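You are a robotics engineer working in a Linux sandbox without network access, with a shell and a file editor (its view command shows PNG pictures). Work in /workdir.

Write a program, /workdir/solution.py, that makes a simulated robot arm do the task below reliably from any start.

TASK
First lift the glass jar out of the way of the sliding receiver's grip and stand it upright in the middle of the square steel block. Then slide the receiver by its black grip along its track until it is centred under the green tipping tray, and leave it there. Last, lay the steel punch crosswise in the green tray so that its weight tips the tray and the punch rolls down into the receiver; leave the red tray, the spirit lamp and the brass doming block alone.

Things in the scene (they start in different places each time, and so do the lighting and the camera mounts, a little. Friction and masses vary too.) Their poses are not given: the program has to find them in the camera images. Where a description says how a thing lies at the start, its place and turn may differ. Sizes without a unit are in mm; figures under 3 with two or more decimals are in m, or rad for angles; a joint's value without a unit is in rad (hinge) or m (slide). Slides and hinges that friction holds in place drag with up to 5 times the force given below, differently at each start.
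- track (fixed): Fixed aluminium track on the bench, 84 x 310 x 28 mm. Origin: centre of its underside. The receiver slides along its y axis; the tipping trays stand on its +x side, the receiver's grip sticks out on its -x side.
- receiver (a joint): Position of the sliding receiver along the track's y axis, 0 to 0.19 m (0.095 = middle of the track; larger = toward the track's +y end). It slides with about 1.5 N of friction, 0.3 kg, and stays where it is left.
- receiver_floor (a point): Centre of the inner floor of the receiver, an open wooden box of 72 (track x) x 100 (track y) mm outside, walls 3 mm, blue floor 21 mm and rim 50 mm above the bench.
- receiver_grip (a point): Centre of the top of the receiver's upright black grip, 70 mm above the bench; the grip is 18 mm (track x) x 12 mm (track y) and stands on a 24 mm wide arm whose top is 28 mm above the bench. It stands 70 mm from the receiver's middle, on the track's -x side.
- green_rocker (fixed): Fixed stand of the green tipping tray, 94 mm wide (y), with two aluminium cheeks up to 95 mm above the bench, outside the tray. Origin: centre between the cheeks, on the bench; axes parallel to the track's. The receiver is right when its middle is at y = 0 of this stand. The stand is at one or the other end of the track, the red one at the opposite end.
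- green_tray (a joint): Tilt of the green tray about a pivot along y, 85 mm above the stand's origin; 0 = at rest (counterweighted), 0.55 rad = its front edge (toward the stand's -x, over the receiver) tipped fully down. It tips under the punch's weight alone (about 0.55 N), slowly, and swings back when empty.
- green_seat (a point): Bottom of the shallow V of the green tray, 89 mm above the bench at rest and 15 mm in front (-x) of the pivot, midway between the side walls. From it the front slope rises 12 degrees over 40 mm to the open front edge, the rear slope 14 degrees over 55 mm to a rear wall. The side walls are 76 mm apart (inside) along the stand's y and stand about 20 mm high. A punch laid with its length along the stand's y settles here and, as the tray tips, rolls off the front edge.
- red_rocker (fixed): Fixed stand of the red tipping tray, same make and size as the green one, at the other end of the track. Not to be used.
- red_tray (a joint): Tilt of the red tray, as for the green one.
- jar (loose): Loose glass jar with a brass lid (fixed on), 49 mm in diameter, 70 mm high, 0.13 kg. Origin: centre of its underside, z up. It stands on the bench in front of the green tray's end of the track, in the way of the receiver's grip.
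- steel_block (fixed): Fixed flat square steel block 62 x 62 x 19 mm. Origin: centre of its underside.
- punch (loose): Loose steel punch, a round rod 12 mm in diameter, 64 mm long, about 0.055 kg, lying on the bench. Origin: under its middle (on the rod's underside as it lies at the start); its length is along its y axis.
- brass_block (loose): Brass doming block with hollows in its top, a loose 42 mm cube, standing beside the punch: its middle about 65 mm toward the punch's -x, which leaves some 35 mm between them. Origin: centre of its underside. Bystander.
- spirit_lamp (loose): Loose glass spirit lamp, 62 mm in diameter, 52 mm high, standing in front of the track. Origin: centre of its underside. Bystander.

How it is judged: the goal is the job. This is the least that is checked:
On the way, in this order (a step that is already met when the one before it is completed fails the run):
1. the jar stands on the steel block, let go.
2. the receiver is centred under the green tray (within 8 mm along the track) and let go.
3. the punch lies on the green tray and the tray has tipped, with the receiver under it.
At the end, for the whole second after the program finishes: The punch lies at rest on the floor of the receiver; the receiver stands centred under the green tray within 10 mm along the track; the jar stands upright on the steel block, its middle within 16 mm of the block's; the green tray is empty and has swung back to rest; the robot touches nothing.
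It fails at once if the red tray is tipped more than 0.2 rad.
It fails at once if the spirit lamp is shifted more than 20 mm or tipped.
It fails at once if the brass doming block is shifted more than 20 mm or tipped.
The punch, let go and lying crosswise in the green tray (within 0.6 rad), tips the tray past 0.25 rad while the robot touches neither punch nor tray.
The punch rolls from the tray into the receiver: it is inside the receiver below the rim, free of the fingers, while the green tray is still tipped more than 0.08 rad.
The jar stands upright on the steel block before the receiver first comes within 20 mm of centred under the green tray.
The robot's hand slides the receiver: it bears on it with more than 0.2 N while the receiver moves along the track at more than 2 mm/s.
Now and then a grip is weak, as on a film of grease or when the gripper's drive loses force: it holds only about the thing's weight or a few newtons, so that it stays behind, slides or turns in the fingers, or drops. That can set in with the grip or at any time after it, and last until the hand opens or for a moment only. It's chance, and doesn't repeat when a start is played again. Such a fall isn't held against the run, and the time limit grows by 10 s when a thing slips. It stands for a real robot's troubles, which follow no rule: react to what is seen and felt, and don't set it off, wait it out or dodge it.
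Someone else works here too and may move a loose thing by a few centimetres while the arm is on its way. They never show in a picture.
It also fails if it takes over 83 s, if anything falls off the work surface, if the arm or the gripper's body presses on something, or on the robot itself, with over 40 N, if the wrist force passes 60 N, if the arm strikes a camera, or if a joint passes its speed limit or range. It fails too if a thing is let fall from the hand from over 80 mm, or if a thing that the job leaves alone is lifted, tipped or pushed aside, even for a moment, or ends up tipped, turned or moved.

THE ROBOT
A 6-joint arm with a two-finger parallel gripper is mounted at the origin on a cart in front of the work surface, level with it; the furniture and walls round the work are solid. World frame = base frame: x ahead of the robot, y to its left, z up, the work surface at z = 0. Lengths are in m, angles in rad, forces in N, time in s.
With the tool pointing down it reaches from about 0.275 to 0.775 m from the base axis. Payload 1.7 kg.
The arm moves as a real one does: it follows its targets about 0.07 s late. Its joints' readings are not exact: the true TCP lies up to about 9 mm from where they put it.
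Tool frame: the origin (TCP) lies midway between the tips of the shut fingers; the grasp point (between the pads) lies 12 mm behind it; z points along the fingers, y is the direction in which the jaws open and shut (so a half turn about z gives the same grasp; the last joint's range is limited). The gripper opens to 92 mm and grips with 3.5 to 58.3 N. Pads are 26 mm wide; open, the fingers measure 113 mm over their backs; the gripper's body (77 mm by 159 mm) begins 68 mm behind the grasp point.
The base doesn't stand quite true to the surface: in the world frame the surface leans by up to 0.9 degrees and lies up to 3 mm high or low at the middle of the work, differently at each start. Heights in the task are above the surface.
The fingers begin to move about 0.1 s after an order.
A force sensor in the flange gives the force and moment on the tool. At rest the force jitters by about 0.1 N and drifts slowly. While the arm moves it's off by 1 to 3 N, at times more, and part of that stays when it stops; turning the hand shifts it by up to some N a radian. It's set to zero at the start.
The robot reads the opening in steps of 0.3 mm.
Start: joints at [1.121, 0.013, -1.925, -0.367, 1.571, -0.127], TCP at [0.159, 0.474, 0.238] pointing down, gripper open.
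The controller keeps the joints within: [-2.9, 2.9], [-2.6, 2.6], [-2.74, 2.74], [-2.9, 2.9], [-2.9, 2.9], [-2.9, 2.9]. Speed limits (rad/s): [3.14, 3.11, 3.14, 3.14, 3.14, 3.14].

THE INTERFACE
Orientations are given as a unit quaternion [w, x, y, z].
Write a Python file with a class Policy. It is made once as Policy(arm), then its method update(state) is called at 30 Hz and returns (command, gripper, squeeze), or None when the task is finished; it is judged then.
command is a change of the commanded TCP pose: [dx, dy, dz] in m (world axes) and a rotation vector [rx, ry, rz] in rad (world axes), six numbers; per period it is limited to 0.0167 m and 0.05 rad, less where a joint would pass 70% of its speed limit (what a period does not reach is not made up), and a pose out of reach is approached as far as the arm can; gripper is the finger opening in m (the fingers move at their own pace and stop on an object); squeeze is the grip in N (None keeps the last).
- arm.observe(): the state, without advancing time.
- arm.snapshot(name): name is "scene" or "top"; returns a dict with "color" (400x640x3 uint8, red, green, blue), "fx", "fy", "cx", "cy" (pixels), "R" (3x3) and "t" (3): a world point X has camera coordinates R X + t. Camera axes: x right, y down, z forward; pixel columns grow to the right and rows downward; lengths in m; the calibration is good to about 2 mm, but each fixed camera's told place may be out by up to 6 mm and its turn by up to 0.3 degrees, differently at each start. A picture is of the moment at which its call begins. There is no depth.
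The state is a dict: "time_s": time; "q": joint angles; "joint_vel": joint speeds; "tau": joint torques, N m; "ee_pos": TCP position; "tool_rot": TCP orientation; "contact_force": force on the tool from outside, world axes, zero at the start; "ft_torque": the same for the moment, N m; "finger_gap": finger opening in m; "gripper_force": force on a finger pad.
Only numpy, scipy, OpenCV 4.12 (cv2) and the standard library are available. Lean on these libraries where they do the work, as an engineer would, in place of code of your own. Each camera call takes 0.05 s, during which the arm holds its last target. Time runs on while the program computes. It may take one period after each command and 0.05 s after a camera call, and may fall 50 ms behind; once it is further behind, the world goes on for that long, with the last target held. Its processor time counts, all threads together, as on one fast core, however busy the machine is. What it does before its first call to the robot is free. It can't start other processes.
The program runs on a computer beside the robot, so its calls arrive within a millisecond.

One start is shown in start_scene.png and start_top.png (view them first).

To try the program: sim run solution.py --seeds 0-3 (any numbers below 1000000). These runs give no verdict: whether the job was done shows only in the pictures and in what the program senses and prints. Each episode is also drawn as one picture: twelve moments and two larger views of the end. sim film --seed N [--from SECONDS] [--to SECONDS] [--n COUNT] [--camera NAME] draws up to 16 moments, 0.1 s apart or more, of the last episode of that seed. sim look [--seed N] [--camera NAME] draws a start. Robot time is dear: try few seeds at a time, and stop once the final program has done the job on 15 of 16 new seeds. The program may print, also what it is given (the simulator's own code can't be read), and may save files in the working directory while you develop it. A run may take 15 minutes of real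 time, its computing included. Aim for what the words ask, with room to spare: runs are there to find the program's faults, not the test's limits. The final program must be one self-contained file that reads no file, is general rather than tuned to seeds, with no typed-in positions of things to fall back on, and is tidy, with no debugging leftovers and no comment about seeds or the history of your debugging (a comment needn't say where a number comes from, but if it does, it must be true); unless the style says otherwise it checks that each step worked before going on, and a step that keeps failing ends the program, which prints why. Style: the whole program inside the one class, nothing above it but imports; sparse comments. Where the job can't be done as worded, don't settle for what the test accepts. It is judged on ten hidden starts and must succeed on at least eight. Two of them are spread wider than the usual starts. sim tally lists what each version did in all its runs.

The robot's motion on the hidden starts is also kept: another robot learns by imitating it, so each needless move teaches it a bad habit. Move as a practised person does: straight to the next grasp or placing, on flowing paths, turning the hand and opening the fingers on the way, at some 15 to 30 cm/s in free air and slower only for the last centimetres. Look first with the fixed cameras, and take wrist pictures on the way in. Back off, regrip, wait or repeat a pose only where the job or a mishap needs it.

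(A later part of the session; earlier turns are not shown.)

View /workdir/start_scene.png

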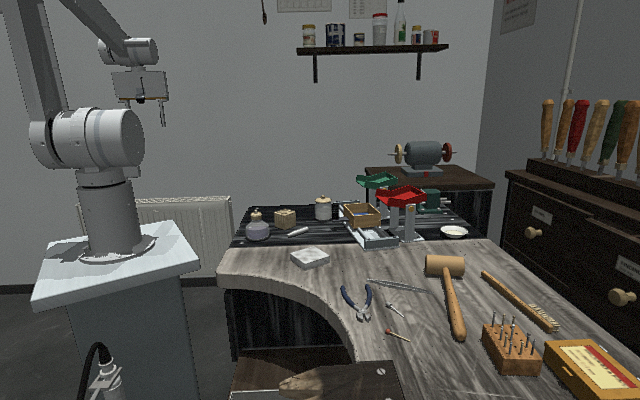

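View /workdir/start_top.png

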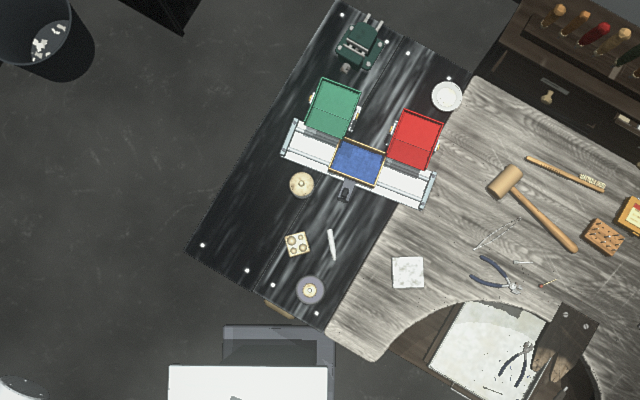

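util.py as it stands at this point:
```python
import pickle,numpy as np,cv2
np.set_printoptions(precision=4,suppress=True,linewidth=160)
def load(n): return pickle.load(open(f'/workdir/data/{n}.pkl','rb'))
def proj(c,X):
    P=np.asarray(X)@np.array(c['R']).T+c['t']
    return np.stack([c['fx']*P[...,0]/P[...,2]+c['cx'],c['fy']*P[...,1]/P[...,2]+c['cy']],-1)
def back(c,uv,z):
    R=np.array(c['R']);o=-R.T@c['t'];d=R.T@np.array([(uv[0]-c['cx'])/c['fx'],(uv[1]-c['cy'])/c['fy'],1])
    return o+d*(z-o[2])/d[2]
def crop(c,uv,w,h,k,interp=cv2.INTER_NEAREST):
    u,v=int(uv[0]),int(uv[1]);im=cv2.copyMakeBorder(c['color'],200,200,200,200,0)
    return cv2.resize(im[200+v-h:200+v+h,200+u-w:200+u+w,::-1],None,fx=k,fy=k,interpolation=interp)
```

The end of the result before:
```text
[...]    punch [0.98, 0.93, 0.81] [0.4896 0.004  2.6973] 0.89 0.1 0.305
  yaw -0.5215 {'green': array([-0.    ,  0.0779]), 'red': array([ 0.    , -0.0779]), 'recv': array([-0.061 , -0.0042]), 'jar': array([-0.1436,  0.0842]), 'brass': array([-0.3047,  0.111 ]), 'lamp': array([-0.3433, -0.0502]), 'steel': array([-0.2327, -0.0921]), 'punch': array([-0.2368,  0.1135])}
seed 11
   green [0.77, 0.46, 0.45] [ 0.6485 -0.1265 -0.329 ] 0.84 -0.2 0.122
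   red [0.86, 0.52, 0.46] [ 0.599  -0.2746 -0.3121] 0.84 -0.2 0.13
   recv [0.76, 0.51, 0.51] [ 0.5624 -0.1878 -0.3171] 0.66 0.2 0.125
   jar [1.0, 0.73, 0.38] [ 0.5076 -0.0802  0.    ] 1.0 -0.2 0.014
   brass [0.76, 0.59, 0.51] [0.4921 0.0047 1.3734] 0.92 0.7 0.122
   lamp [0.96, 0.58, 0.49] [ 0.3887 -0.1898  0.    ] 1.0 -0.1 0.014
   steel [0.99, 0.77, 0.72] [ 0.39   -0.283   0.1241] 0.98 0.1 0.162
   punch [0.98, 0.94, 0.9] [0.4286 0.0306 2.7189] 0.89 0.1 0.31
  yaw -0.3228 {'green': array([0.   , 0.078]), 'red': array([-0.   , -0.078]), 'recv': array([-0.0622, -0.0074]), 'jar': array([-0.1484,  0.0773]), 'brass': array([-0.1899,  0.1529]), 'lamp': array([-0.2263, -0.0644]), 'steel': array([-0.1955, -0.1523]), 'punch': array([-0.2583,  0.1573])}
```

```bash
cd /workdir; cat > solution.py <<'E'
import cv2
import numpy as np
from scipy.spatial.transform import Rotation


class Policy:
    """Jar onto the steel block, receiver under the green tray, punch into the tray.

    Things have poses (x, y, yaw) as the top camera sees them. The same camera
    measures the hand, and `bias` takes the arm's own readings to that frame.
    """

    PERIOD = 1 / 30
    TRIES = 4
    SPEED, ACCEL = 0.27, 0.9
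    TURN_SPEED, TURN_ACCEL = 1.35, 5.0
    CELL = 0.002
    JAR_HOLD, GRIP_HOLD = 0.028, 0.044
    BLOCK_TOP, SEAT_HEIGHT = 0.019, 0.089
    GRIP_REACH = 0.070

    class Failed(Exception):
        pass

    def __init__(self, arm):
        cv2.setNumThreads(1)
        w = 0.0405
        tray = self.prism([(0.056, -w, 0.122, 0.100), (0.056, w, 0.122, 0.100), (0, w, 0.109, 0.087),
                           (-0.039, w, 0.117, 0.095), (-0.039, -w, 0.117, 0.095), (0, -w, 0.109, 0.087)])
        quarter = np.arange(0, np.pi / 2, np.pi / 24)
        # name: outline, colour channel, contrast of a clear edge, turns to search
        self.models = {
            "green": (tray, "green", 20, None),
            "red": (tray, "red", 40, None),
            "receiver": (self.box(0.072, 0.100, 0.050, 0.018), "wood", 20, None),
            "jar": (self.disc(0.024, 0.060), "brass", 25, [0.0]),
            "lamp": (self.disc(0.014, 0.048), "brass", 25, [0.0]),
            "brass": (self.box(0.042, 0.042, 0.042, 0.042), "brass", 25, quarter),
            "steel": (self.box(0.061, 0.061, 0.019, 0.019), "white", 30, quarter),
            "punch": (self.box(0.011, 0.064, 0.007, 0.007), "white", 60, np.arange(0, np.pi, np.pi / 30)),
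        }
        self.hand_outline = self.box(0.050, 0.159, 0.180, 0.180)
        self.arm = arm
        self.state = arm.observe()
        self.sent = self.reading()
        self.goal = self.sent.copy()
        self.strokes = []
        self.clock = 0.0
        self.bias = np.zeros(4)
        self.opening, self.squeeze = self.state["finger_gap"], 25.0
        self.forces = [self.state["contact_force"]] * 12
        self.at = {}
        self.script = self.job()

    def update(self, state):
        self.state = state
        self.forces = self.forces[1:] + [state["contact_force"]]
        try:
            next(self.script)
        except StopIteration:
            return None
        except self.Failed as why:
            print("Stopped:", why)
            return None
        self.clock += self.PERIOD
        step = self.goal - self.remaining() - self.sent
        x, y = self.sent[:2]
        wrist = step[3] - (x * step[1] - y * step[0]) / (x * x + y * y)
        # Stay inside the controller's limits, so that `sent` remains its target.
        step /= max(1, np.linalg.norm(step[:3]) / 0.013, abs(step[3]) / 0.049, abs(wrist) / 0.068)
        self.sent += step
        return [*step[:3], 0.0, 0.0, step[3]], self.opening, self.squeeze

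    # ---- the job ----

    def job(self):
        self.survey()
        yield from self.attempt(self.move_jar, "the jar could not be stood on the steel block")
        yield from self.attempt(self.slide_receiver, "the receiver could not be centred")
        yield from self.attempt(self.feed_punch, "the punch could not be fed into the receiver")
        print("Done.")

    def attempt(self, step, failure):
        for _ in range(self.TRIES):
            trouble = yield from step()
            if not trouble:
                return
            print(f"{self.state['time_s']:.1f} s: {trouble}")
        raise self.Failed(f"{failure}: {trouble}")

    def move_jar(self):
        def grasp():
            return self.at["jar"][:2], self.free_yaw(self.at["jar"], self.JAR_HOLD, 0.080), 0.080

        yield from self.approach("jar", grasp, 0.100)
        if (yield from self.lower(self.JAR_HOLD)):
            raise self.Failed("blocked")
        yield from self.close()
        held_at = self.hand()[2]
        self.stroke(z=held_at + 0.085)
        yield from self.until(lambda: self.hand()[2] > held_at + 0.045)
        block = self.at["steel"]
        self.stroke(xy=block[:2], yaw=self.free_yaw(block, held_at + self.BLOCK_TOP, 0.075))
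        yield from self.near(0.025)
        yield from self.touch_down(held_at + self.BLOCK_TOP, 0.006)
        yield from self.release(0.075)
        self.stroke(z=0.115)
        yield from self.until(lambda: self.hand()[2] > 0.085)

    def slide_receiver(self):
        yaw = self.nearest_yaw(self.track[2])
        self.stroke(xy=self.grip(), yaw=yaw)
        yield from self.near(0.06)
        self.opening = 0.040
        yield from self.near(0.02)
        if (yield from self.lower(self.GRIP_HOLD)):
            raise self.Failed("blocked")
        yield from self.close()
        self.find("jar", self.at["steel"], 0.03)
        for _ in range(self.TRIES):
            off = self.receiver_error()
            if abs(off) < 0.003:
                break
            self.stroke(xy=(self.goal + self.bias)[:2] - off * self.axes(self.track[2])[:2, 1], speed=0.15)
            yield from self.rest()
            yield from self.look()
        yield from self.release(0.040)
        self.stroke(z=0.100)
        yield from self.until(lambda: self.hand()[2] > 0.065)

    def feed_punch(self):
        def grasp():
            return self.at["punch"][:2], self.nearest_yaw(self.at["punch"][2] + np.pi / 2), 0.038

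        yield from self.approach("punch", grasp, 0.090)
        yield from self.touch_down(0.0, 0.014)
        self.bias[2] -= self.hand()[2]
        self.stroke(z=0.0015)
        yield from self.close()
        along = self.local(self.at["punch"], self.hand()[[0, 1, 3]])[0]
        self.stroke(z=0.140)
        yield from self.until(lambda: self.hand()[2] > 0.045)
        yaw = self.nearest_yaw(self.track[2] + np.pi / 2)
        spot = self.at["green"][:2] - along * self.axes(yaw)[:2, 0]
        self.stroke(xy=spot, yaw=yaw)
        yield from self.near(0.006)
        yield from self.look()
        self.stroke(xy=spot, yaw=yaw)
        yield from self.lower(self.SEAT_HEIGHT + 0.009, 0.08)
        yield from self.release(0.026)
        self.stroke(z=0.150)
        for _ in range(75):
            yield

    # ---- arm skills ----

    def approach(self, name, grasp, height):
        xy, yaw, self.opening = grasp()
        self.stroke(xy=xy, z=height, yaw=yaw)
        for distance in (0.14, 0.015):
            if np.hypot(*self.remaining()[:2]) > distance:
                yield from self.near(distance, 9)
                yield from self.look()
                self.find(name, self.at[name], 0.07)
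                xy, yaw, self.opening = grasp()
                self.stroke(xy=xy, yaw=yaw)
        yield from self.near(0.015)

    def lower(self, z, speed=0.15):
        """Go down to z; true if something stopped the hand."""
        self.stroke(z=z, speed=speed)
        return (yield from self.guarded())

    def touch_down(self, z, doubt):
        """Go down until a surface expected within `doubt` of z is felt."""
        self.stroke(z=z + doubt, speed=0.17)
        if (yield from self.guarded(lambda: self.remaining()[2] > -0.003)):
            return True
        return (yield from self.lower(z - doubt - 0.006, 0.03))

    def guarded(self, enough=lambda: False):
        while self.strokes and not enough():
            push = np.array(self.forces)[:, 2]
            if push[-1] - np.median(push[:8]) > 5.0:
                self.halt()
                return True
            yield
        return False

    def close(self):
        self.opening = 0.0
        yield
        yield
        yield from self.look()
        for _ in range(30):
            before = self.state["finger_gap"]
            yield
            if before - self.state["finger_gap"] < 0.0004 and self.state["gripper_force"] > 0.2:
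                break

    def release(self, opening):
        self.opening = opening
        loose = min(self.state["finger_gap"] + 0.002, opening - 0.002)
        yield from self.until(lambda: self.state["finger_gap"] > loose)

    # ---- motion: overlapping smooth strokes in (x, y, z, yaw) ----

    def reading(self):
        axis = Rotation.from_quat(self.state["tool_rot"], scalar_first=True).apply([1, 0, 0])
        rough = self.state["q"][0] - self.state["q"][5]
        return np.r_[self.state["ee_pos"], rough + self.wrap(np.arctan2(axis[1], axis[0]) - rough)]

    def hand(self):
        return self.reading() + self.bias

    def stroke(self, xy=None, z=None, yaw=None, speed=SPEED):
        move = np.zeros(4)
        for part, value in ((slice(2), xy), (2, z), (3, yaw)):
            if value is not None:
                move[part] = value - self.bias[part] - self.goal[part]
        length, turn = np.linalg.norm(move[:3]), abs(move[3])
        effort = max(length / self.ACCEL, turn / self.TURN_ACCEL, 0.004)
        span = max(length / speed, turn / self.TURN_SPEED, np.sqrt(effort))
        self.strokes.append((self.clock, span, effort / span, move))
        self.goal += move

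    def remaining(self):
        def run_up(t, ramp):
            u = np.clip(t / ramp, 0, 1)
            return ramp * (u ** 3 - u ** 4 / 2) + max(t - ramp, 0)

        self.strokes = [s for s in self.strokes if self.clock < s[0] + s[1] + s[2]]
        left = np.zeros(4)
        for start, span, ramp, move in self.strokes:
            t = self.clock - start
            left += move * (1 - (run_up(t, ramp) - run_up(t - span, ramp)) / span)
        return left

    def halt(self):
        self.strokes = []
        self.goal = self.sent.copy()
        self.goal[2] = self.reading()[2]

    def until(self, condition):
        for _ in range(150):
            if condition():
                return
            yield

    def near(self, distance, turn=0.15):
        yield from self.until(lambda: np.hypot(*self.remaining()[:2]) < distance and abs(self.remaining()[3]) < turn)

    def rest(self):
        yield from self.until(lambda: not self.strokes)

    # ---- geometry ----

    @staticmethod
    def wrap(angle):
        return (angle + np.pi / 2) % np.pi - np.pi / 2

    @staticmethod
    def axes(yaw):
        return Rotation.from_rotvec([0, 0, yaw]).as_matrix()

    def local(self, point, frame):
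        return (point[..., :2] - frame[:2]) @ self.axes(frame[2])[:2, :2]

    def world(self, point, frame):
        return np.asarray(point) @ self.axes(frame[2])[:2, :2].T + frame[:2]

    def grip(self):
        return self.world([-self.GRIP_REACH, 0], self.at["receiver"])

    def nearest_yaw(self, yaw):
        return self.goal[3] + self.wrap(yaw - self.goal[3])

    def obstacles(self, without):
        """Upright cylinders (x, y, radius, height) round the things on the bench."""
        rows = [(*self.grip(), 0.011, 0.070), (*self.grip(), 0.019, 0.028)]
        for name, radius, height in (("jar", 0.025, 0.089), ("lamp", 0.031, 0.055)):
            if name != without and name in self.at:
                rows.append((*self.at[name][:2], radius, height))
        outlines = [(self.models[name][0], self.at[name]) for name in self.at if name not in (without, "jar", "lamp")]
        for outline, pose in outlines + [(self.box(0.084, 0.310, 0.028, 0), self.track)]:
            rows.append(np.c_[self.world(outline[::2, :2], pose), outline[::2, 2:3] * [0, 1]])
        return np.vstack(rows)

    def clearance(self, obstacles, xy, z, yaw, opening):
        spots = self.local(obstacles, np.r_[xy[:2], yaw])
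        room = 1.0
        for middle, half, above in (((0, 0), (0.015, opening / 2 + 0.011), -0.008), ((-0.013, 0), (0.040, 0.080), 0.068)):
            apart = np.linalg.norm(np.maximum(abs(spots - middle) - half, 0), axis=1) - obstacles[:, 2]
            room = apart[obstacles[:, 3] > z + above].min(initial=room)
        return room

    def free_yaw(self, xy, z, opening):
        """The turn of the hand nearest the track's that leaves it room round the jar."""
        obstacles = self.obstacles("jar")
        return self.track[2] + max(np.linspace(-1.5, 1.5, 31), key=lambda turn: min(
            self.clearance(obstacles, xy, z, self.track[2] + turn, opening), 0.014) - 0.003 * abs(turn - 0.04))

    # ---- vision ----

    @staticmethod
    def prism(corners):
        """Outline rows (x, y, top, bottom, nx, ny) from anticlockwise corners (x, y, top, bottom)."""
        corners, rows = np.array(corners), []
        for a, b in zip(corners, np.roll(corners, -1, axis=0)):
            length = np.hypot(*(b - a)[:2])
            normal = np.array([b[1] - a[1], a[0] - b[0]]) / length
            points = np.linspace(a, b, max(3, round(length / 0.004)) + 2)[1:-1]
            rows.append(np.c_[points, np.tile(normal, (len(points), 1))])
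        return np.vstack(rows)

    def box(self, width, length, top, bottom):
        return self.prism([(x * width / 2, y * length / 2, top, bottom) for x, y in ((1, -1), (1, 1), (-1, 1), (-1, -1))])

    @staticmethod
    def disc(radius, z):
        turns = np.arange(36) * np.pi / 18
        normals = np.c_[np.cos(turns), np.sin(turns)]
        return np.c_[radius * normals, np.full((36, 2), z), normals]

    def shoot(self):
        self.state = self.arm.observe()
        self.camera = self.arm.snapshot("top")
        r, g, b = cv2.split(self.camera["color"].astype(np.float32))
        self.images = {"white": b, "brass": r - b, "wood": g - b, "green": g - r, "red": r - g}
        x, y, z, yaw = self.hand()
        heading = self.state["q"][0]
        self.arm_mask = self.mask([((x, y, heading), (-0.24, 0.032), (-0.038, 0.038), (z + 0.20, z + 0.265)),
                                   ((x, y, heading), (-0.60, -0.15), (-0.135, 0.03), (z + 0.19, z + 0.30))])
        self.hidden = self.arm_mask | self.mask([((x, y, yaw), (-0.030, 0.030), (-0.085, 0.085), (z + 0.09, z + 0.18)),
                                                 ((x, y, yaw), (-0.058, 0), (-0.022, 0.022), (z + 0.08, z + 0.12)),
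                                                 ((x, y, yaw), (-0.018, 0.018), np.array([-1, 1]) * (self.state["finger_gap"] / 2 + 0.014), (z, z + 0.09))])

    def look(self):
        """Take a picture in passing and measure the hand in it."""
        self.clock += 0.015
        yield
        self.shoot()
        self.clock += 0.015
        self.measure_hand()

    def measure_hand(self):
        pose = self.hand()[[0, 1, 3]]
        starts = self.search(self.hand_outline, "white", 60, pose, 0.024, [pose[2]], self.arm_mask)
        seen, support, _ = self.fit(self.hand_outline, "white", 60, starts[0], self.arm_mask)
        if support > 0.45:
            self.bias[:2] += seen[:2] - pose[:2]
        return seen, support

    def pixels(self, points):
        cam = self.camera
        p = points @ np.transpose(cam["R"]) + cam["t"]
        return (p[..., :2] / p[..., 2:] * [cam["fx"], cam["fy"]] + [cam["cx"], cam["cy"]]).astype(np.float32)

    def sample(self, image, points, mode=cv2.INTER_CUBIC):
        return cv2.remap(image, self.pixels(points), None, mode, borderMode=cv2.BORDER_REPLICATE)

    def mask(self, boxes):
        """The pixels covered by boxes given as (frame, x range, y range, z range)."""
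        covered = np.zeros(self.camera["color"].shape[:2], np.uint8)
        for frame, *ranges in boxes:
            corners = np.stack(np.meshgrid(*ranges), -1).reshape(-1, 3)
            corners[:, :2] = self.world(corners[:, :2], frame)
            cv2.fillConvexPoly(covered, cv2.convexHull(np.rint(self.pixels(corners)).astype(np.int32)), 1)
        return covered

    def silhouette(self, outline, pose):
        xy = self.world(outline[:, :2], pose)
        normals = outline[:, 4:] @ self.axes(pose[2]).T[:2]
        eye = -np.transpose(self.camera["R"]) @ self.camera["t"]
        facing = np.sum((eye[:2] - xy) * normals[:, :2], axis=1) > 0
        return np.c_[xy, np.where(facing, outline[:, 3], outline[:, 2])], normals

    def search(self, outline, channel, contrast, centre, radius, yaws, ignore):
        """The poses round `centre` where the picture's edges best match the outline."""
        half, reach = int(np.hypot(*outline[:, :2].T).max() / self.CELL) + 1, int(radius / self.CELL)
        steps = np.arange(-reach - half, reach + half + 1) * self.CELL
        grid = np.stack(np.broadcast_arrays(centre[0] + steps[:, None], centre[1] + steps, outline[:, 2].mean()), -1)
        plan = self.sample(self.images[channel], grid)
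        slope = np.dstack([cv2.Sobel(plan, -1, 0, 1), cv2.Sobel(plan, -1, 1, 0)]) / 4
        slope /= np.maximum(np.linalg.norm(slope, axis=2, keepdims=True), contrast)
        slope[self.sample(ignore, grid, cv2.INTER_NEAREST) > 0] = 0
        scores = []
        for yaw in yaws:
            turn = self.axes(yaw)[:2, :2].T
            kernel = np.zeros((2 * half + 1, 2 * half + 1, 2), np.float32)
            cells = np.rint(outline[:, :2] @ turn / self.CELL).astype(int) + half
            np.add.at(kernel, tuple(cells.T), -outline[:, 4:] @ turn)
            scores.append(cv2.matchTemplate(slope, kernel, cv2.TM_CCORR))
        scores = np.array(scores)
        best, poses = scores.max(axis=0), []
        for _ in range(3):
            j, i = cv2.minMaxLoc(best)[3]
            poses.append(np.r_[grid[i + half, j + half, :2], yaws[scores[:, i, j].argmax()]])
            cv2.circle(best, (j, i), 10, 0, -1)
        return poses

    def fit(self, outline, channel, contrast, pose, ignore):
        """Refine a pose; also the share of the visible outline that lies on edges, and the share visible."""
        pose = np.array(pose, float)
        for reach in (0.006, 0.004):
            points, normals = self.silhouette(outline, pose)
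            visible = self.sample(ignore, points[None], cv2.INTER_NEAREST)[0] == 0
            out = np.arange(-reach, reach + 1e-6, 0.00025)
            profile = self.sample(self.images[channel], points[:, None] + out[:, None] * normals[:, None])
            fall = profile[:, :-8] - profile[:, 8:]
            shift = out[4:-4][fall.argmax(axis=1)]
            sharp = visible & (fall.max(axis=1) > 0.4 * contrast) & (abs(shift) < reach - 0.0011)
            lever = (points[:, :2] - pose[:2]) / 0.03
            # Unknowns: shift in x and y, turn, and an even swelling of the outline by glare.
            rows = np.c_[normals[:, :2], lever[:, 0] * normals[:, 1] - lever[:, 1] * normals[:, 0], np.full(len(points), 0.1)]
            weight = sharp.astype(float)
            for _ in range(6):
                change = np.linalg.solve((rows.T * weight) @ rows + 0.1 * np.eye(4), rows.T @ (weight * shift))
                miss = shift - rows @ change
                weight = sharp / (1 + (miss / 0.0008) ** 2)
            pose += change[:3] / [1, 1, 0.03]
        return pose, np.sum(sharp & (abs(miss) < 0.0015)) / max(visible.sum(), 1), visible.mean()

    def find(self, name, centre, radius, yaws=None, need=0.75):
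        """Look for a thing round `centre` and note its pose; true if it was found."""
        outline, channel, contrast, turns = self.models[name]
        ignore = self.hidden | self.fixtures if yaws is None else self.hidden
        starts = self.search(outline, channel, contrast, centre, radius, turns if yaws is None else yaws, ignore)
        for start in starts:
            pose, support, visible = self.fit(outline, channel, contrast, start, ignore)
            if support > need and visible > 0.45:
                self.at[name] = pose
                return True
        return False

    def blobs(self, channel, z):
        """Bench positions of the large patches of a colour."""
        pure = self.images[channel] > 0.1 * self.camera["color"].sum(axis=2) + 5
        _, _, stats, middles = cv2.connectedComponentsWithStats(pure.astype(np.uint8))
        square = np.float32([[0, 0], [0.5, 0], [0.5, 0.5], [0, 0.5]])
        to_bench = cv2.getPerspectiveTransform(self.pixels(np.c_[square, np.full(4, z)]), square)
        return cv2.perspectiveTransform(middles[None], to_bench)[0, 1:][stats[1:, cv2.CC_STAT_AREA] > 700]

    def find_track(self):
        for red in self.blobs("red", 0.1):
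            for green in sorted(self.blobs("green", 0.1), key=lambda spot: np.hypot(*(spot - red))):
                if np.hypot(*(green - red)) > 0.25:
                    continue
                across = np.arctan2(red[0] - green[0], green[1] - red[1])
                for yaw in (across, across + np.pi):
                    yaws = yaw + np.array([-0.06, 0, 0.06])
                    front = self.world([-0.07, 0], np.r_[(green + red) / 2, yaw])
                    if (self.find("receiver", front, 0.09, yaws, 0.55) and self.find("green", green, 0.03, yaws, 0.55)
                            and self.find("red", red, 0.03, yaws, 0.55)):
                        line = self.at["green"] - self.at["red"]
                        yaw += self.wrap(np.arctan2(-line[0], line[1]) - yaw)
                        yaw = np.arctan2(np.sin(yaw), np.cos(yaw))
                        for pose in self.at.values():
                            pose[2] = yaw
                        between = (self.at["green"] + self.at["red"]) / 2
                        return np.r_[self.world([self.local(self.at["receiver"], between)[0], 0], between), yaw]
        raise self.Failed("the trays and the receiver are not in the picture")

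    def survey(self):
        self.shoot()
        self.track = self.find_track()
        self.fixtures = self.mask([(self.track, (-0.043, 0.12), (-0.158, 0.158), (0, 0.028))])
        front = self.world([-0.12, 0], self.track)
        for name in ("jar", "steel", "lamp", "brass"):
            self.find(name, front, 0.30)
        if not ("brass" in self.at and self.find("punch", self.at["brass"], 0.09)):
            self.find("punch", front, 0.35)
        for name, words in (("jar", "jar"), ("steel", "steel block"), ("punch", "punch")):
            if name not in self.at:
                raise self.Failed(f"the {words} is not in the picture")

    def receiver_error(self):
        """How far along the track the receiver stands from the green tray."""
        held = self.world([0, self.local(self.hand(), self.track)[1]], self.track)
        self.find("receiver", held, 0.012, [self.track[2]], 0.5)
        return self.local(self.at["receiver"], self.at["green"])[1]
E
cat > off.py <<'E'
from util import *
import solution,time,sys
class Arm:
    def __init__(s,d): s.d=d
    def observe(s): return s.d['state']
    def snapshot(s,n): return s.d[n]
def overlay(P,centre,w=110,k=4,extra=()):
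    c=P.camera;uv=proj(c,centre).astype(int);c2=dict(c,color=np.where(P.hidden[...,None]>0,c['color']*[.8,.8,1],c['color']).astype('u1'));im=crop(c2,uv,w,w,k,cv2.INTER_CUBIC).copy()
    for o,p in [(P.models[n][0],p) for n,p in P.at.items()]+list(extra):
        for x in proj(c,P.silhouette(o,p)[0]): cv2.circle(im,tuple(np.rint((x-uv+w+.5)*k-.5).astype(int).tolist()),1,(255,0,255),-1)
    for y in(-.03,0,.03):
        x=proj(c,np.r_[P.world([0,y],P.at['green']),.089]);cv2.circle(im,tuple(np.rint((x-uv+w+.5)*k-.5).astype(int).tolist()),2,(0,0,255),-1)
    return im
if __name__=='__main__':
  ims=[]
  for s in range(12):
    P=solution.Policy(Arm(load(f's{s}')));f=P.fit;L=[]
    def g(*a): r=f(*a);L.append((round(float(r[1]),2),round(float(r[0][2]),3)));return r
    P.fit=g;t=time.process_time();P.survey();print(s,round(time.process_time()-t,2),len(P.at),round(P.track[2],3),P.local(P.at['receiver'],P.at['green']),L)
    if s in(1,11): ims.append(overlay(P,np.r_[P.world([-.06,.05],P.track),0]))
  cv2.imwrite('pics/a.png',np.hstack(ims));ims=[]
  for s in(0,1):
    d=load(f'h{s}')['pics'];A=Arm(d[0]);P=solution.Policy(A);P.survey()
    for p in d[1:]:
        A.d=p;t=time.process_time();P.shoot();seen,sup=P.measure_hand();print(P.bias*1e3,sup,seen[2]-P.hand()[3],time.process_time()-t)
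        ims.append(overlay(P,P.hand()[:3]+[-.03,0,.1],80,3,[(P.hand_outline,seen)]))
  cv2.imwrite('pics/b.png',np.vstack([np.hstack(ims[:4]),np.hstack(ims[4:])]))
E
OMP_NUM_THREADS=1 python3 off.py
```

View /workdir/pics/a.png

View /workdir/pics/b.png

```text
0 0.48 8 -0.303 [-0.0547 -0.0858] [(0.8, -0.337), (0.74, -0.342), (1.0, -0.341), (1.0, -0.0), (0.98, 0.001), (1.0, -0.0), (0.93, 0.348), (0.95, 0.298)]
1 0.44 8 -0.447 [-0.0569 -0.0795] [(0.7, -0.452), (1.0, -0.45), (0.99, -0.444), (1.0, 0.0), (1.0, 0.293), (1.0, 0.0), (1.0, 0.914), (0.92, 2.485)]
2 0.41 8 -0.354 [-0.0545 -0.0787] [(0.93, -0.305), (1.0, -0.314), (0.75, -0.31), (1.0, 0.0), (0.98, -0.046), (1.0, -0.0), (0.97, 1.057), (0.92, 2.815)]
3 0.39 8 -0.297 [-0.0569 -0.0961] [(0.71, -0.287), (0.99, -0.3), (1.0, -0.294), (1.0, -0.0), (1.0, 0.209), (1.0, 0.0), (1.0, 0.203), (0.97, 1.639)]
4 0.4 8 -0.541 [-0.0581 -0.0828] [(0.9, -0.542), (1.0, -0.543), (1.0, -0.542), (1.0, -0.0), (1.0, 0.264), (1.0, 0.0), (1.0, 1.424), (0.92, 1.546)]
5 0.47 8 -0.486 [-0.0584 -0.0926] [(0.62, -0.484), (0.99, -0.489), (0.98, -0.481), (1.0, 0.0), (1.0, 1.43), (1.0, 0.0), (0.95, 1.43), (0.95, 0.086)]
6 0.47 8 -0.469 [-0.0591 -0.0751] [(0.67, -0.468), (0.99, -0.473), (0.97, -0.468), (1.0, 0.0), (1.0, 1.437), (1.0, 0.0), (1.0, 0.982), (0.95, 2.692)]
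7 0.46 8 -0.487 [-0.0564 -0.074 ] [(0.88, -0.495), (1.0, -0.488), (0.98, -0.482), (1.0, -0.0), (1.0, 0.292), (1.0, 0.0), (1.0, 0.749), (0.92, 2.357)]
8 0.47 8 -0.293 [-0.0587 -0.0652] [(0.66, -0.296), (1.0, -0.295), (0.98, -0.291), (1.0, 0.0), (0.98, -0.033), (1.0, 0.0), (1.0, 1.166), (0.92, 2.607)]
9 0.47 8 -0.324 [-0.0541 -0.084 ] [(0.91, -0.288), (0.99, -0.287), (0.66, -0.282), (1.0, -0.0), (1.0, 1.434), (1.0, -0.0), (1.0, 0.863), (0.95, 2.569)]
10 0.42 8 -0.521 [-0.0588 -0.0831] [(0.65, -0.52), (1.0, -0.524), (0.99, -0.521), (1.0, 0.0), (1.0, 0.21), (1.0, 0.0), (1.0, 1.22), (0.92, 2.694)]
11 0.39 8 -0.326 [-0.0571 -0.0861] [(0.73, -0.297), (1.0, -0.323), (0.81, -0.319), (1.0, 0.0), (1.0, 0.122), (1.0, 0.0), (0.9, 1.373), (0.92, 2.726)]
[17.2258  6.1084  0.      0.    ] 0.5853658536585366 -0.0038553533238839255 0.006705966000000174
[25.9485 -6.7025  0.      0.    ] 0.4576271186440678 -0.0022363722082980875 0.00650921599999954
[  5.0982 -21.4108   0.       0.    ] 0.7735849056603774 -0.00970685128738602 0.006472635000000615
[  5.0982 -21.4108   0.       0.    ] 0.3191489361702128 -8.702159193285652e-05 0.0062794779999997274
[17.5274 16.6294  0.      0.    ] 0.7659574468085106 -0.004458431920027983 0.006916491000000136
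[17.5359  5.9387  0.      0.    ] 0.7192982456140351 0.013780480388531746 0.006531276999999669
[2.776  1.3538 0.     0.    ] 0.7692307692307693 -0.004896392469433575 0.006239823000000477
[2.776  1.3538 0.     0.    ] 0.35294117647058826 0.0445757454889284 0.00614201099999967
```

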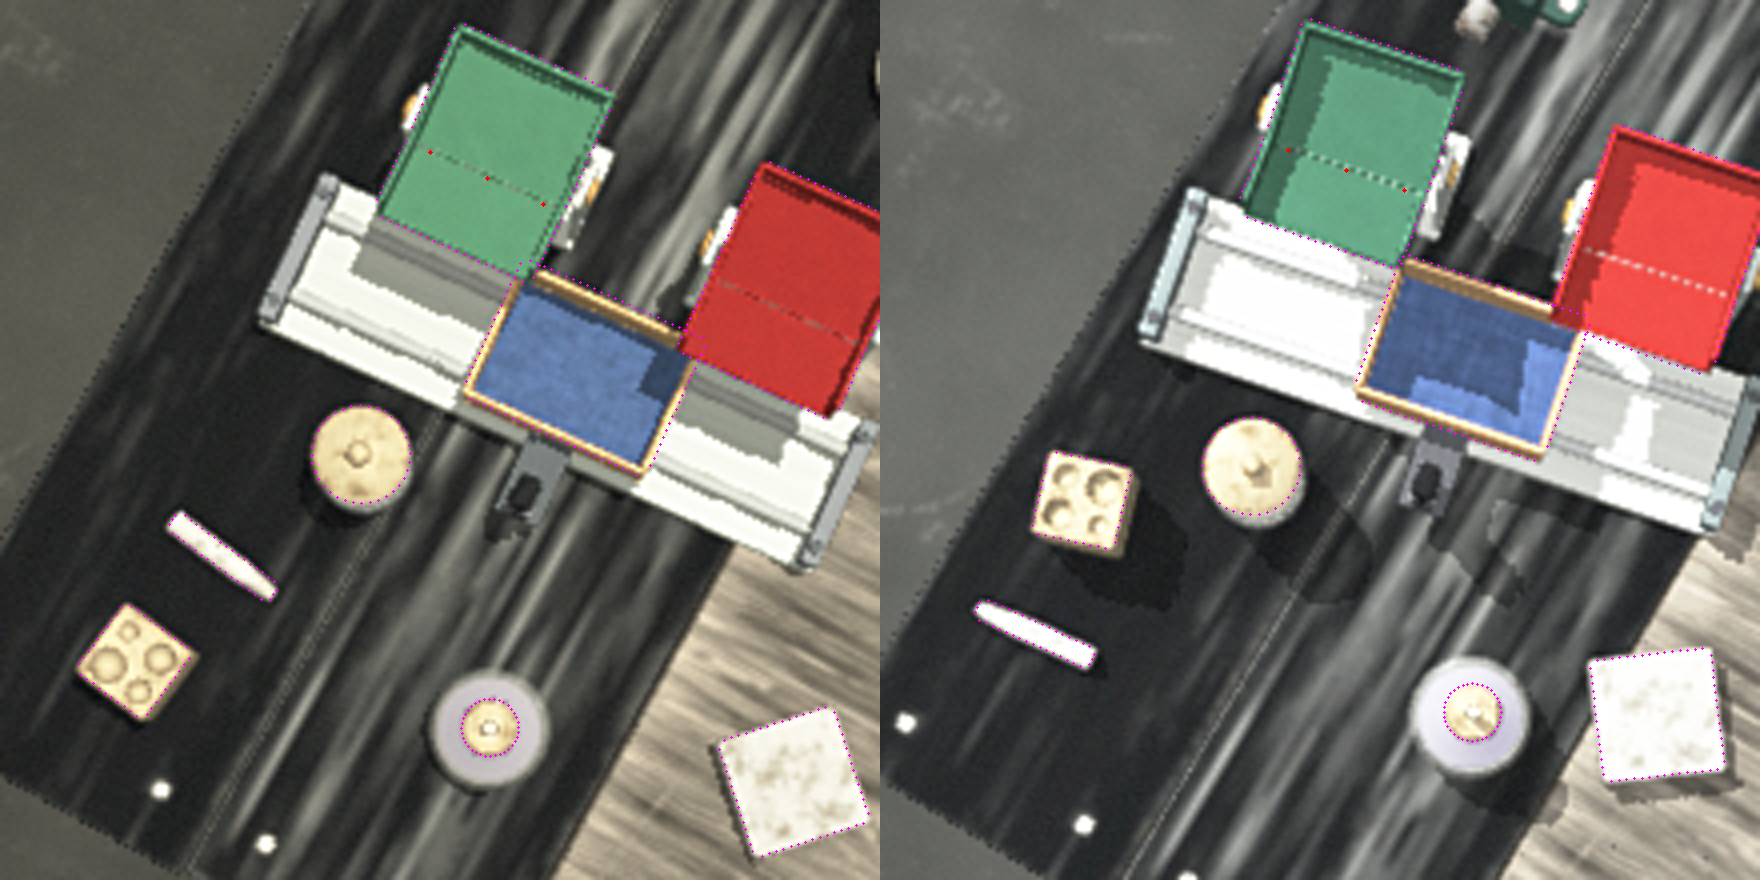

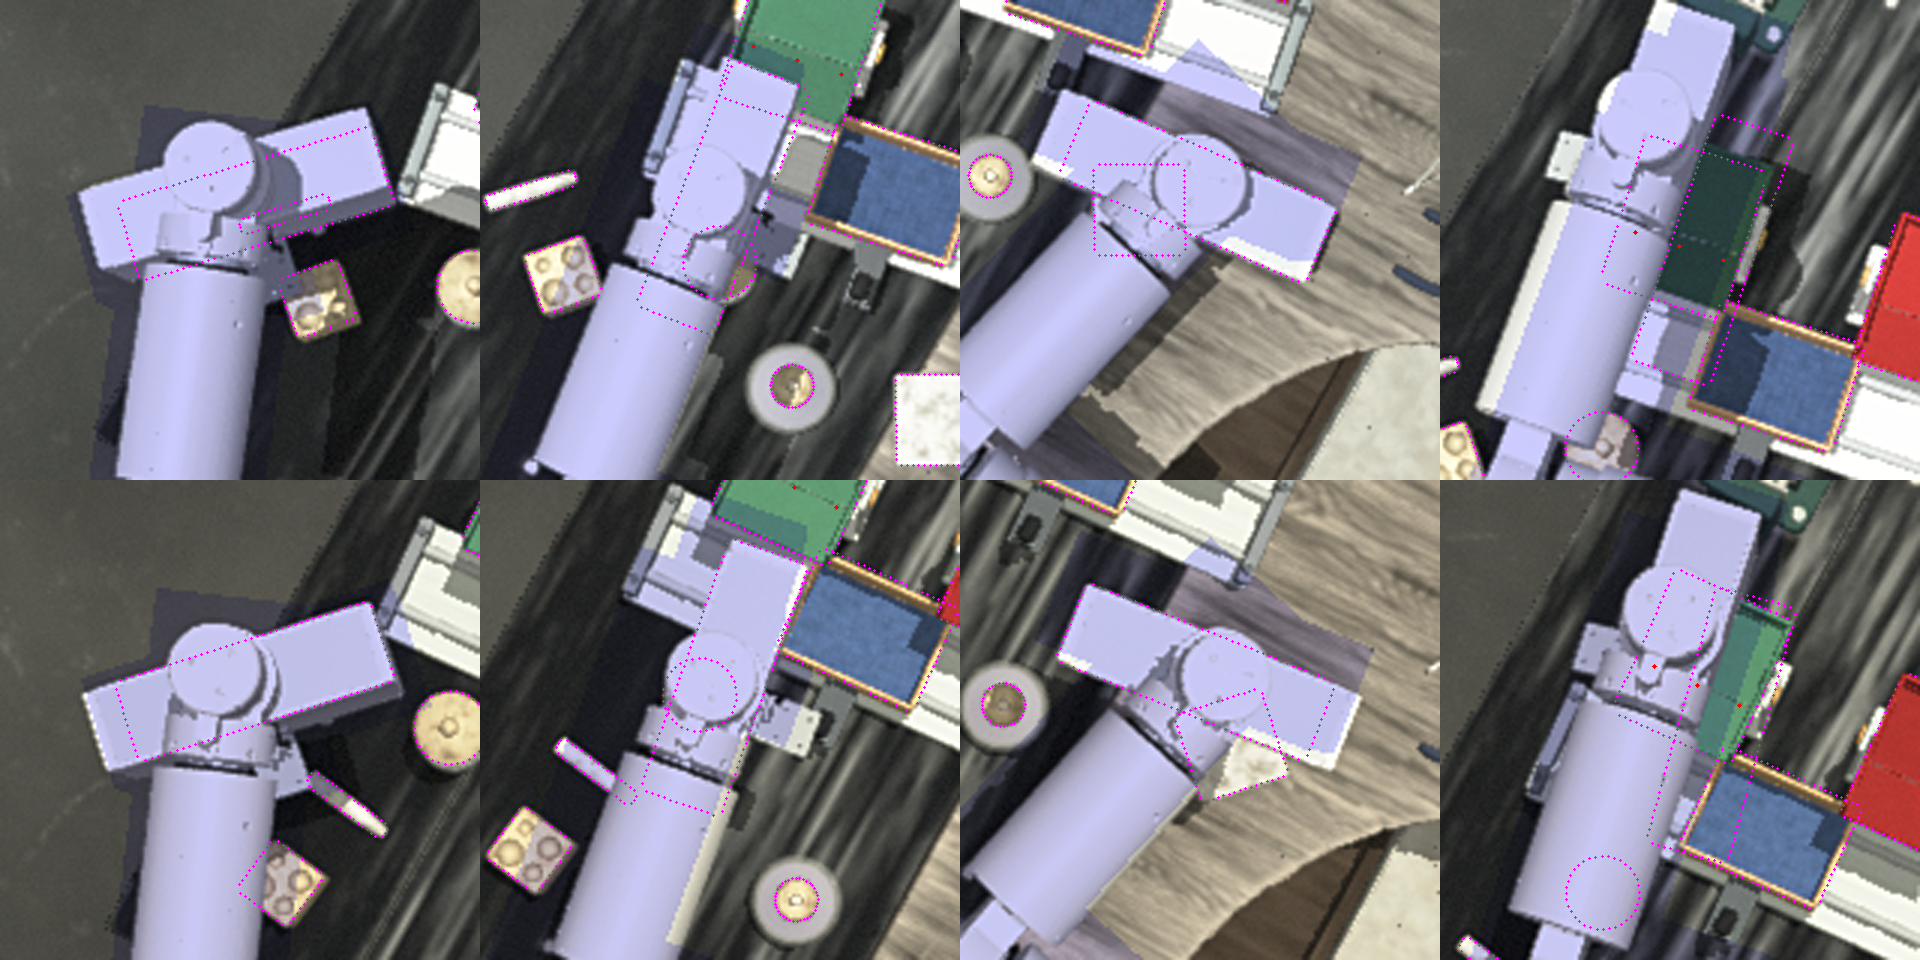

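```bash
cd /workdir; cat > ed.py <<'E'
def sub(*pairs,f='/workdir/solution.py'):
    s=open(f).read()
    for a,b in zip(pairs[::2],pairs[1::2]):
        assert s.count(a)==1,(s.count(a),a); s=s.replace(a,b)
    open(f,'w').write(s)
def between(a,b,new,f='/workdir/solution.py'):
    s=open(f).read();i=s.index(a);j=s.index(b,i) if b else len(s);open(f,'w').write(s[:i]+new+s[j:])
E
python3 - <<'E'
from ed import *
sub('''        self.hand_outline = self.box(0.050, 0.159, 0.180, 0.180)
''','',
'''        starts = self.search(self.hand_outline, "white", 60, pose, 0.024, [pose[2]], self.arm_mask)
        seen, support, _ = self.fit(self.hand_outline,''','''        lid = self.hand()[2] + 0.180
        outline = self.box(0.050, 0.159, lid, lid)
        starts = self.search(outline, "white", 60, pose, 0.024, [pose[2]], self.arm_mask)
        seen, support, _ = self.fit(outline,''',
'''"green": g - r, "red": r - g}''','''"green": tint, "red": -tint}''',
'''        self.images = {''','''        tint = 400 * (g - r) / (r + g + b + 30)
        self.images = {''',
'''(self.box(0.072, 0.100, 0.050, 0.018), "wood"''','''(rim, "wood"''',
'''        quarter =''','''        rim = np.vstack([self.box(0.073, 0.101, 0.050, 0.050), self.box(0.065, 0.093, 0.050, 0.050) * [1, 1, 1, 1, -1, -1]])
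        quarter =''',
'''self.images[channel] > 0.1 * self.camera["color"].sum(axis=2) + 5''','self.images[channel] > 45',
'(0.006, 0.004):','(0.006, 0.005, 0.004):')
sub('[(P.hand_outline,seen)]','[(P.box(.05,.159,P.hand()[2]+.18,P.hand()[2]+.18),seen)]',f='off.py')
E
OMP_NUM_THREADS=1 python3 off.py
```

View /workdir/pics/b.png

```text
0 0.4 8 -0.342 [-0.0597 -0.0875] [(0.81, -0.339), (0.95, -0.345), (0.94, -0.341), (1.0, -0.0), (0.98, 0.001), (1.0, -0.0), (0.95, 0.344), (0.95, 0.3)]
1 0.39 8 -0.446 [-0.0594 -0.0797] [(0.85, -0.449), (0.95, -0.451), (0.97, -0.443), (1.0, -0.0), (1.0, 0.293), (1.0, 0.0), (1.0, 0.912), (0.95, 2.484)]
2 0.38 8 -0.314 [-0.0599 -0.0763] [(0.77, -0.311), (0.91, -0.324), (0.99, -0.312), (1.0, 0.0), (1.0, -0.048), (1.0, -0.0), (0.97, 1.056), (0.92, 2.819)]
3 0.38 8 -0.34 [-0.0545 -0.0986] [(0.82, -0.301), (0.94, -0.302), (0.57, -0.291), (1.0, -0.0), (1.0, 0.209), (1.0, 0.0), (1.0, 0.202), (0.97, 1.639)]
4 0.39 8 -0.543 [-0.0595 -0.0829] [(0.79, -0.541), (0.99, -0.542), (0.95, -0.547), (1.0, -0.0), (1.0, 0.262), (1.0, 0.0), (1.0, 1.423), (0.92, 1.55)]
5 0.39 8 -0.486 [-0.0588 -0.0929] [(0.9, -0.483), (0.97, -0.495), (0.88, -0.475), (1.0, 0.0), (1.0, 1.428), (1.0, -0.0), (0.95, 1.429), (0.89, 0.087)]
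6 0.39 8 -0.469 [-0.0594 -0.0751] [(0.89, -0.469), (1.0, -0.477), (0.98, -0.469), (1.0, 0.0), (1.0, 1.438), (1.0, 0.0), (1.0, 0.98), (0.92, 2.703)]
7 0.39 8 -0.444 [-0.055  -0.0719] [(0.94, -0.483), (0.57, -0.49), (0.94, -0.484), (1.0, -0.0), (1.0, 0.291), (1.0, 0.0), (1.0, 0.747), (0.89, 2.356)]
8 0.4 8 -0.292 [-0.0593 -0.0653] [(0.89, -0.292), (0.92, -0.303), (0.99, -0.292), (1.0, 0.0), (0.98, -0.031), (1.0, 0.0), (1.0, 1.163), (0.89, 2.61)]
9 0.39 8 -0.282 [-0.0595 -0.0818] [(0.93, -0.283), (0.93, -0.288), (0.97, -0.279), (1.0, 0.0), (1.0, 1.431), (1.0, -0.0), (1.0, 0.863), (0.92, 2.564)]
10 0.39 8 -0.521 [-0.0595 -0.0839] [(0.83, -0.521), (0.94, -0.526), (0.91, -0.516), (1.0, 0.0), (1.0, 0.21), (1.0, 0.0), (0.97, 1.222), (0.95, 2.697)]
11 0.39 8 -0.323 [-0.0589 -0.0858] [(0.82, -0.324), (0.97, -0.327), (0.97, -0.312), (1.0, 0.0), (1.0, 0.122), (1.0, 0.0), (0.93, 1.373), (0.92, 2.727)]
[7.5158 1.3009 0.     0.    ] 0.75 0.035925731362297375 0.007516455999999394
[9.8023 6.1326 0.     0.    ] 0.6785714285714286 0.0012911965634252454 0.007360557000000156
[ 5.3676 -1.2826  0.      0.    ] 0.7543859649122807 0.03394333262804228 0.0071120419999992635
[ 8.3763 -0.1857  0.      0.    ] 0.5 -0.01977583540825445 0.007277410000000373
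[-1.177   6.9662  0.      0.    ] 0.7777777777777778 0.03849411079137771 0.007425381000000009
[-0.5604  8.1511  0.      0.    ] 0.6666666666666666 0.0023544006142819374 0.007378129000000122
[0.6875 3.7686 0.     0.    ] 0.6721311475409836 -0.0036049888007015363 0.00707790099999972
[-1.2652  4.357   0.      0.    ] 0.7272727272727273 -0.021938442326883134 0.006890903000000392
```

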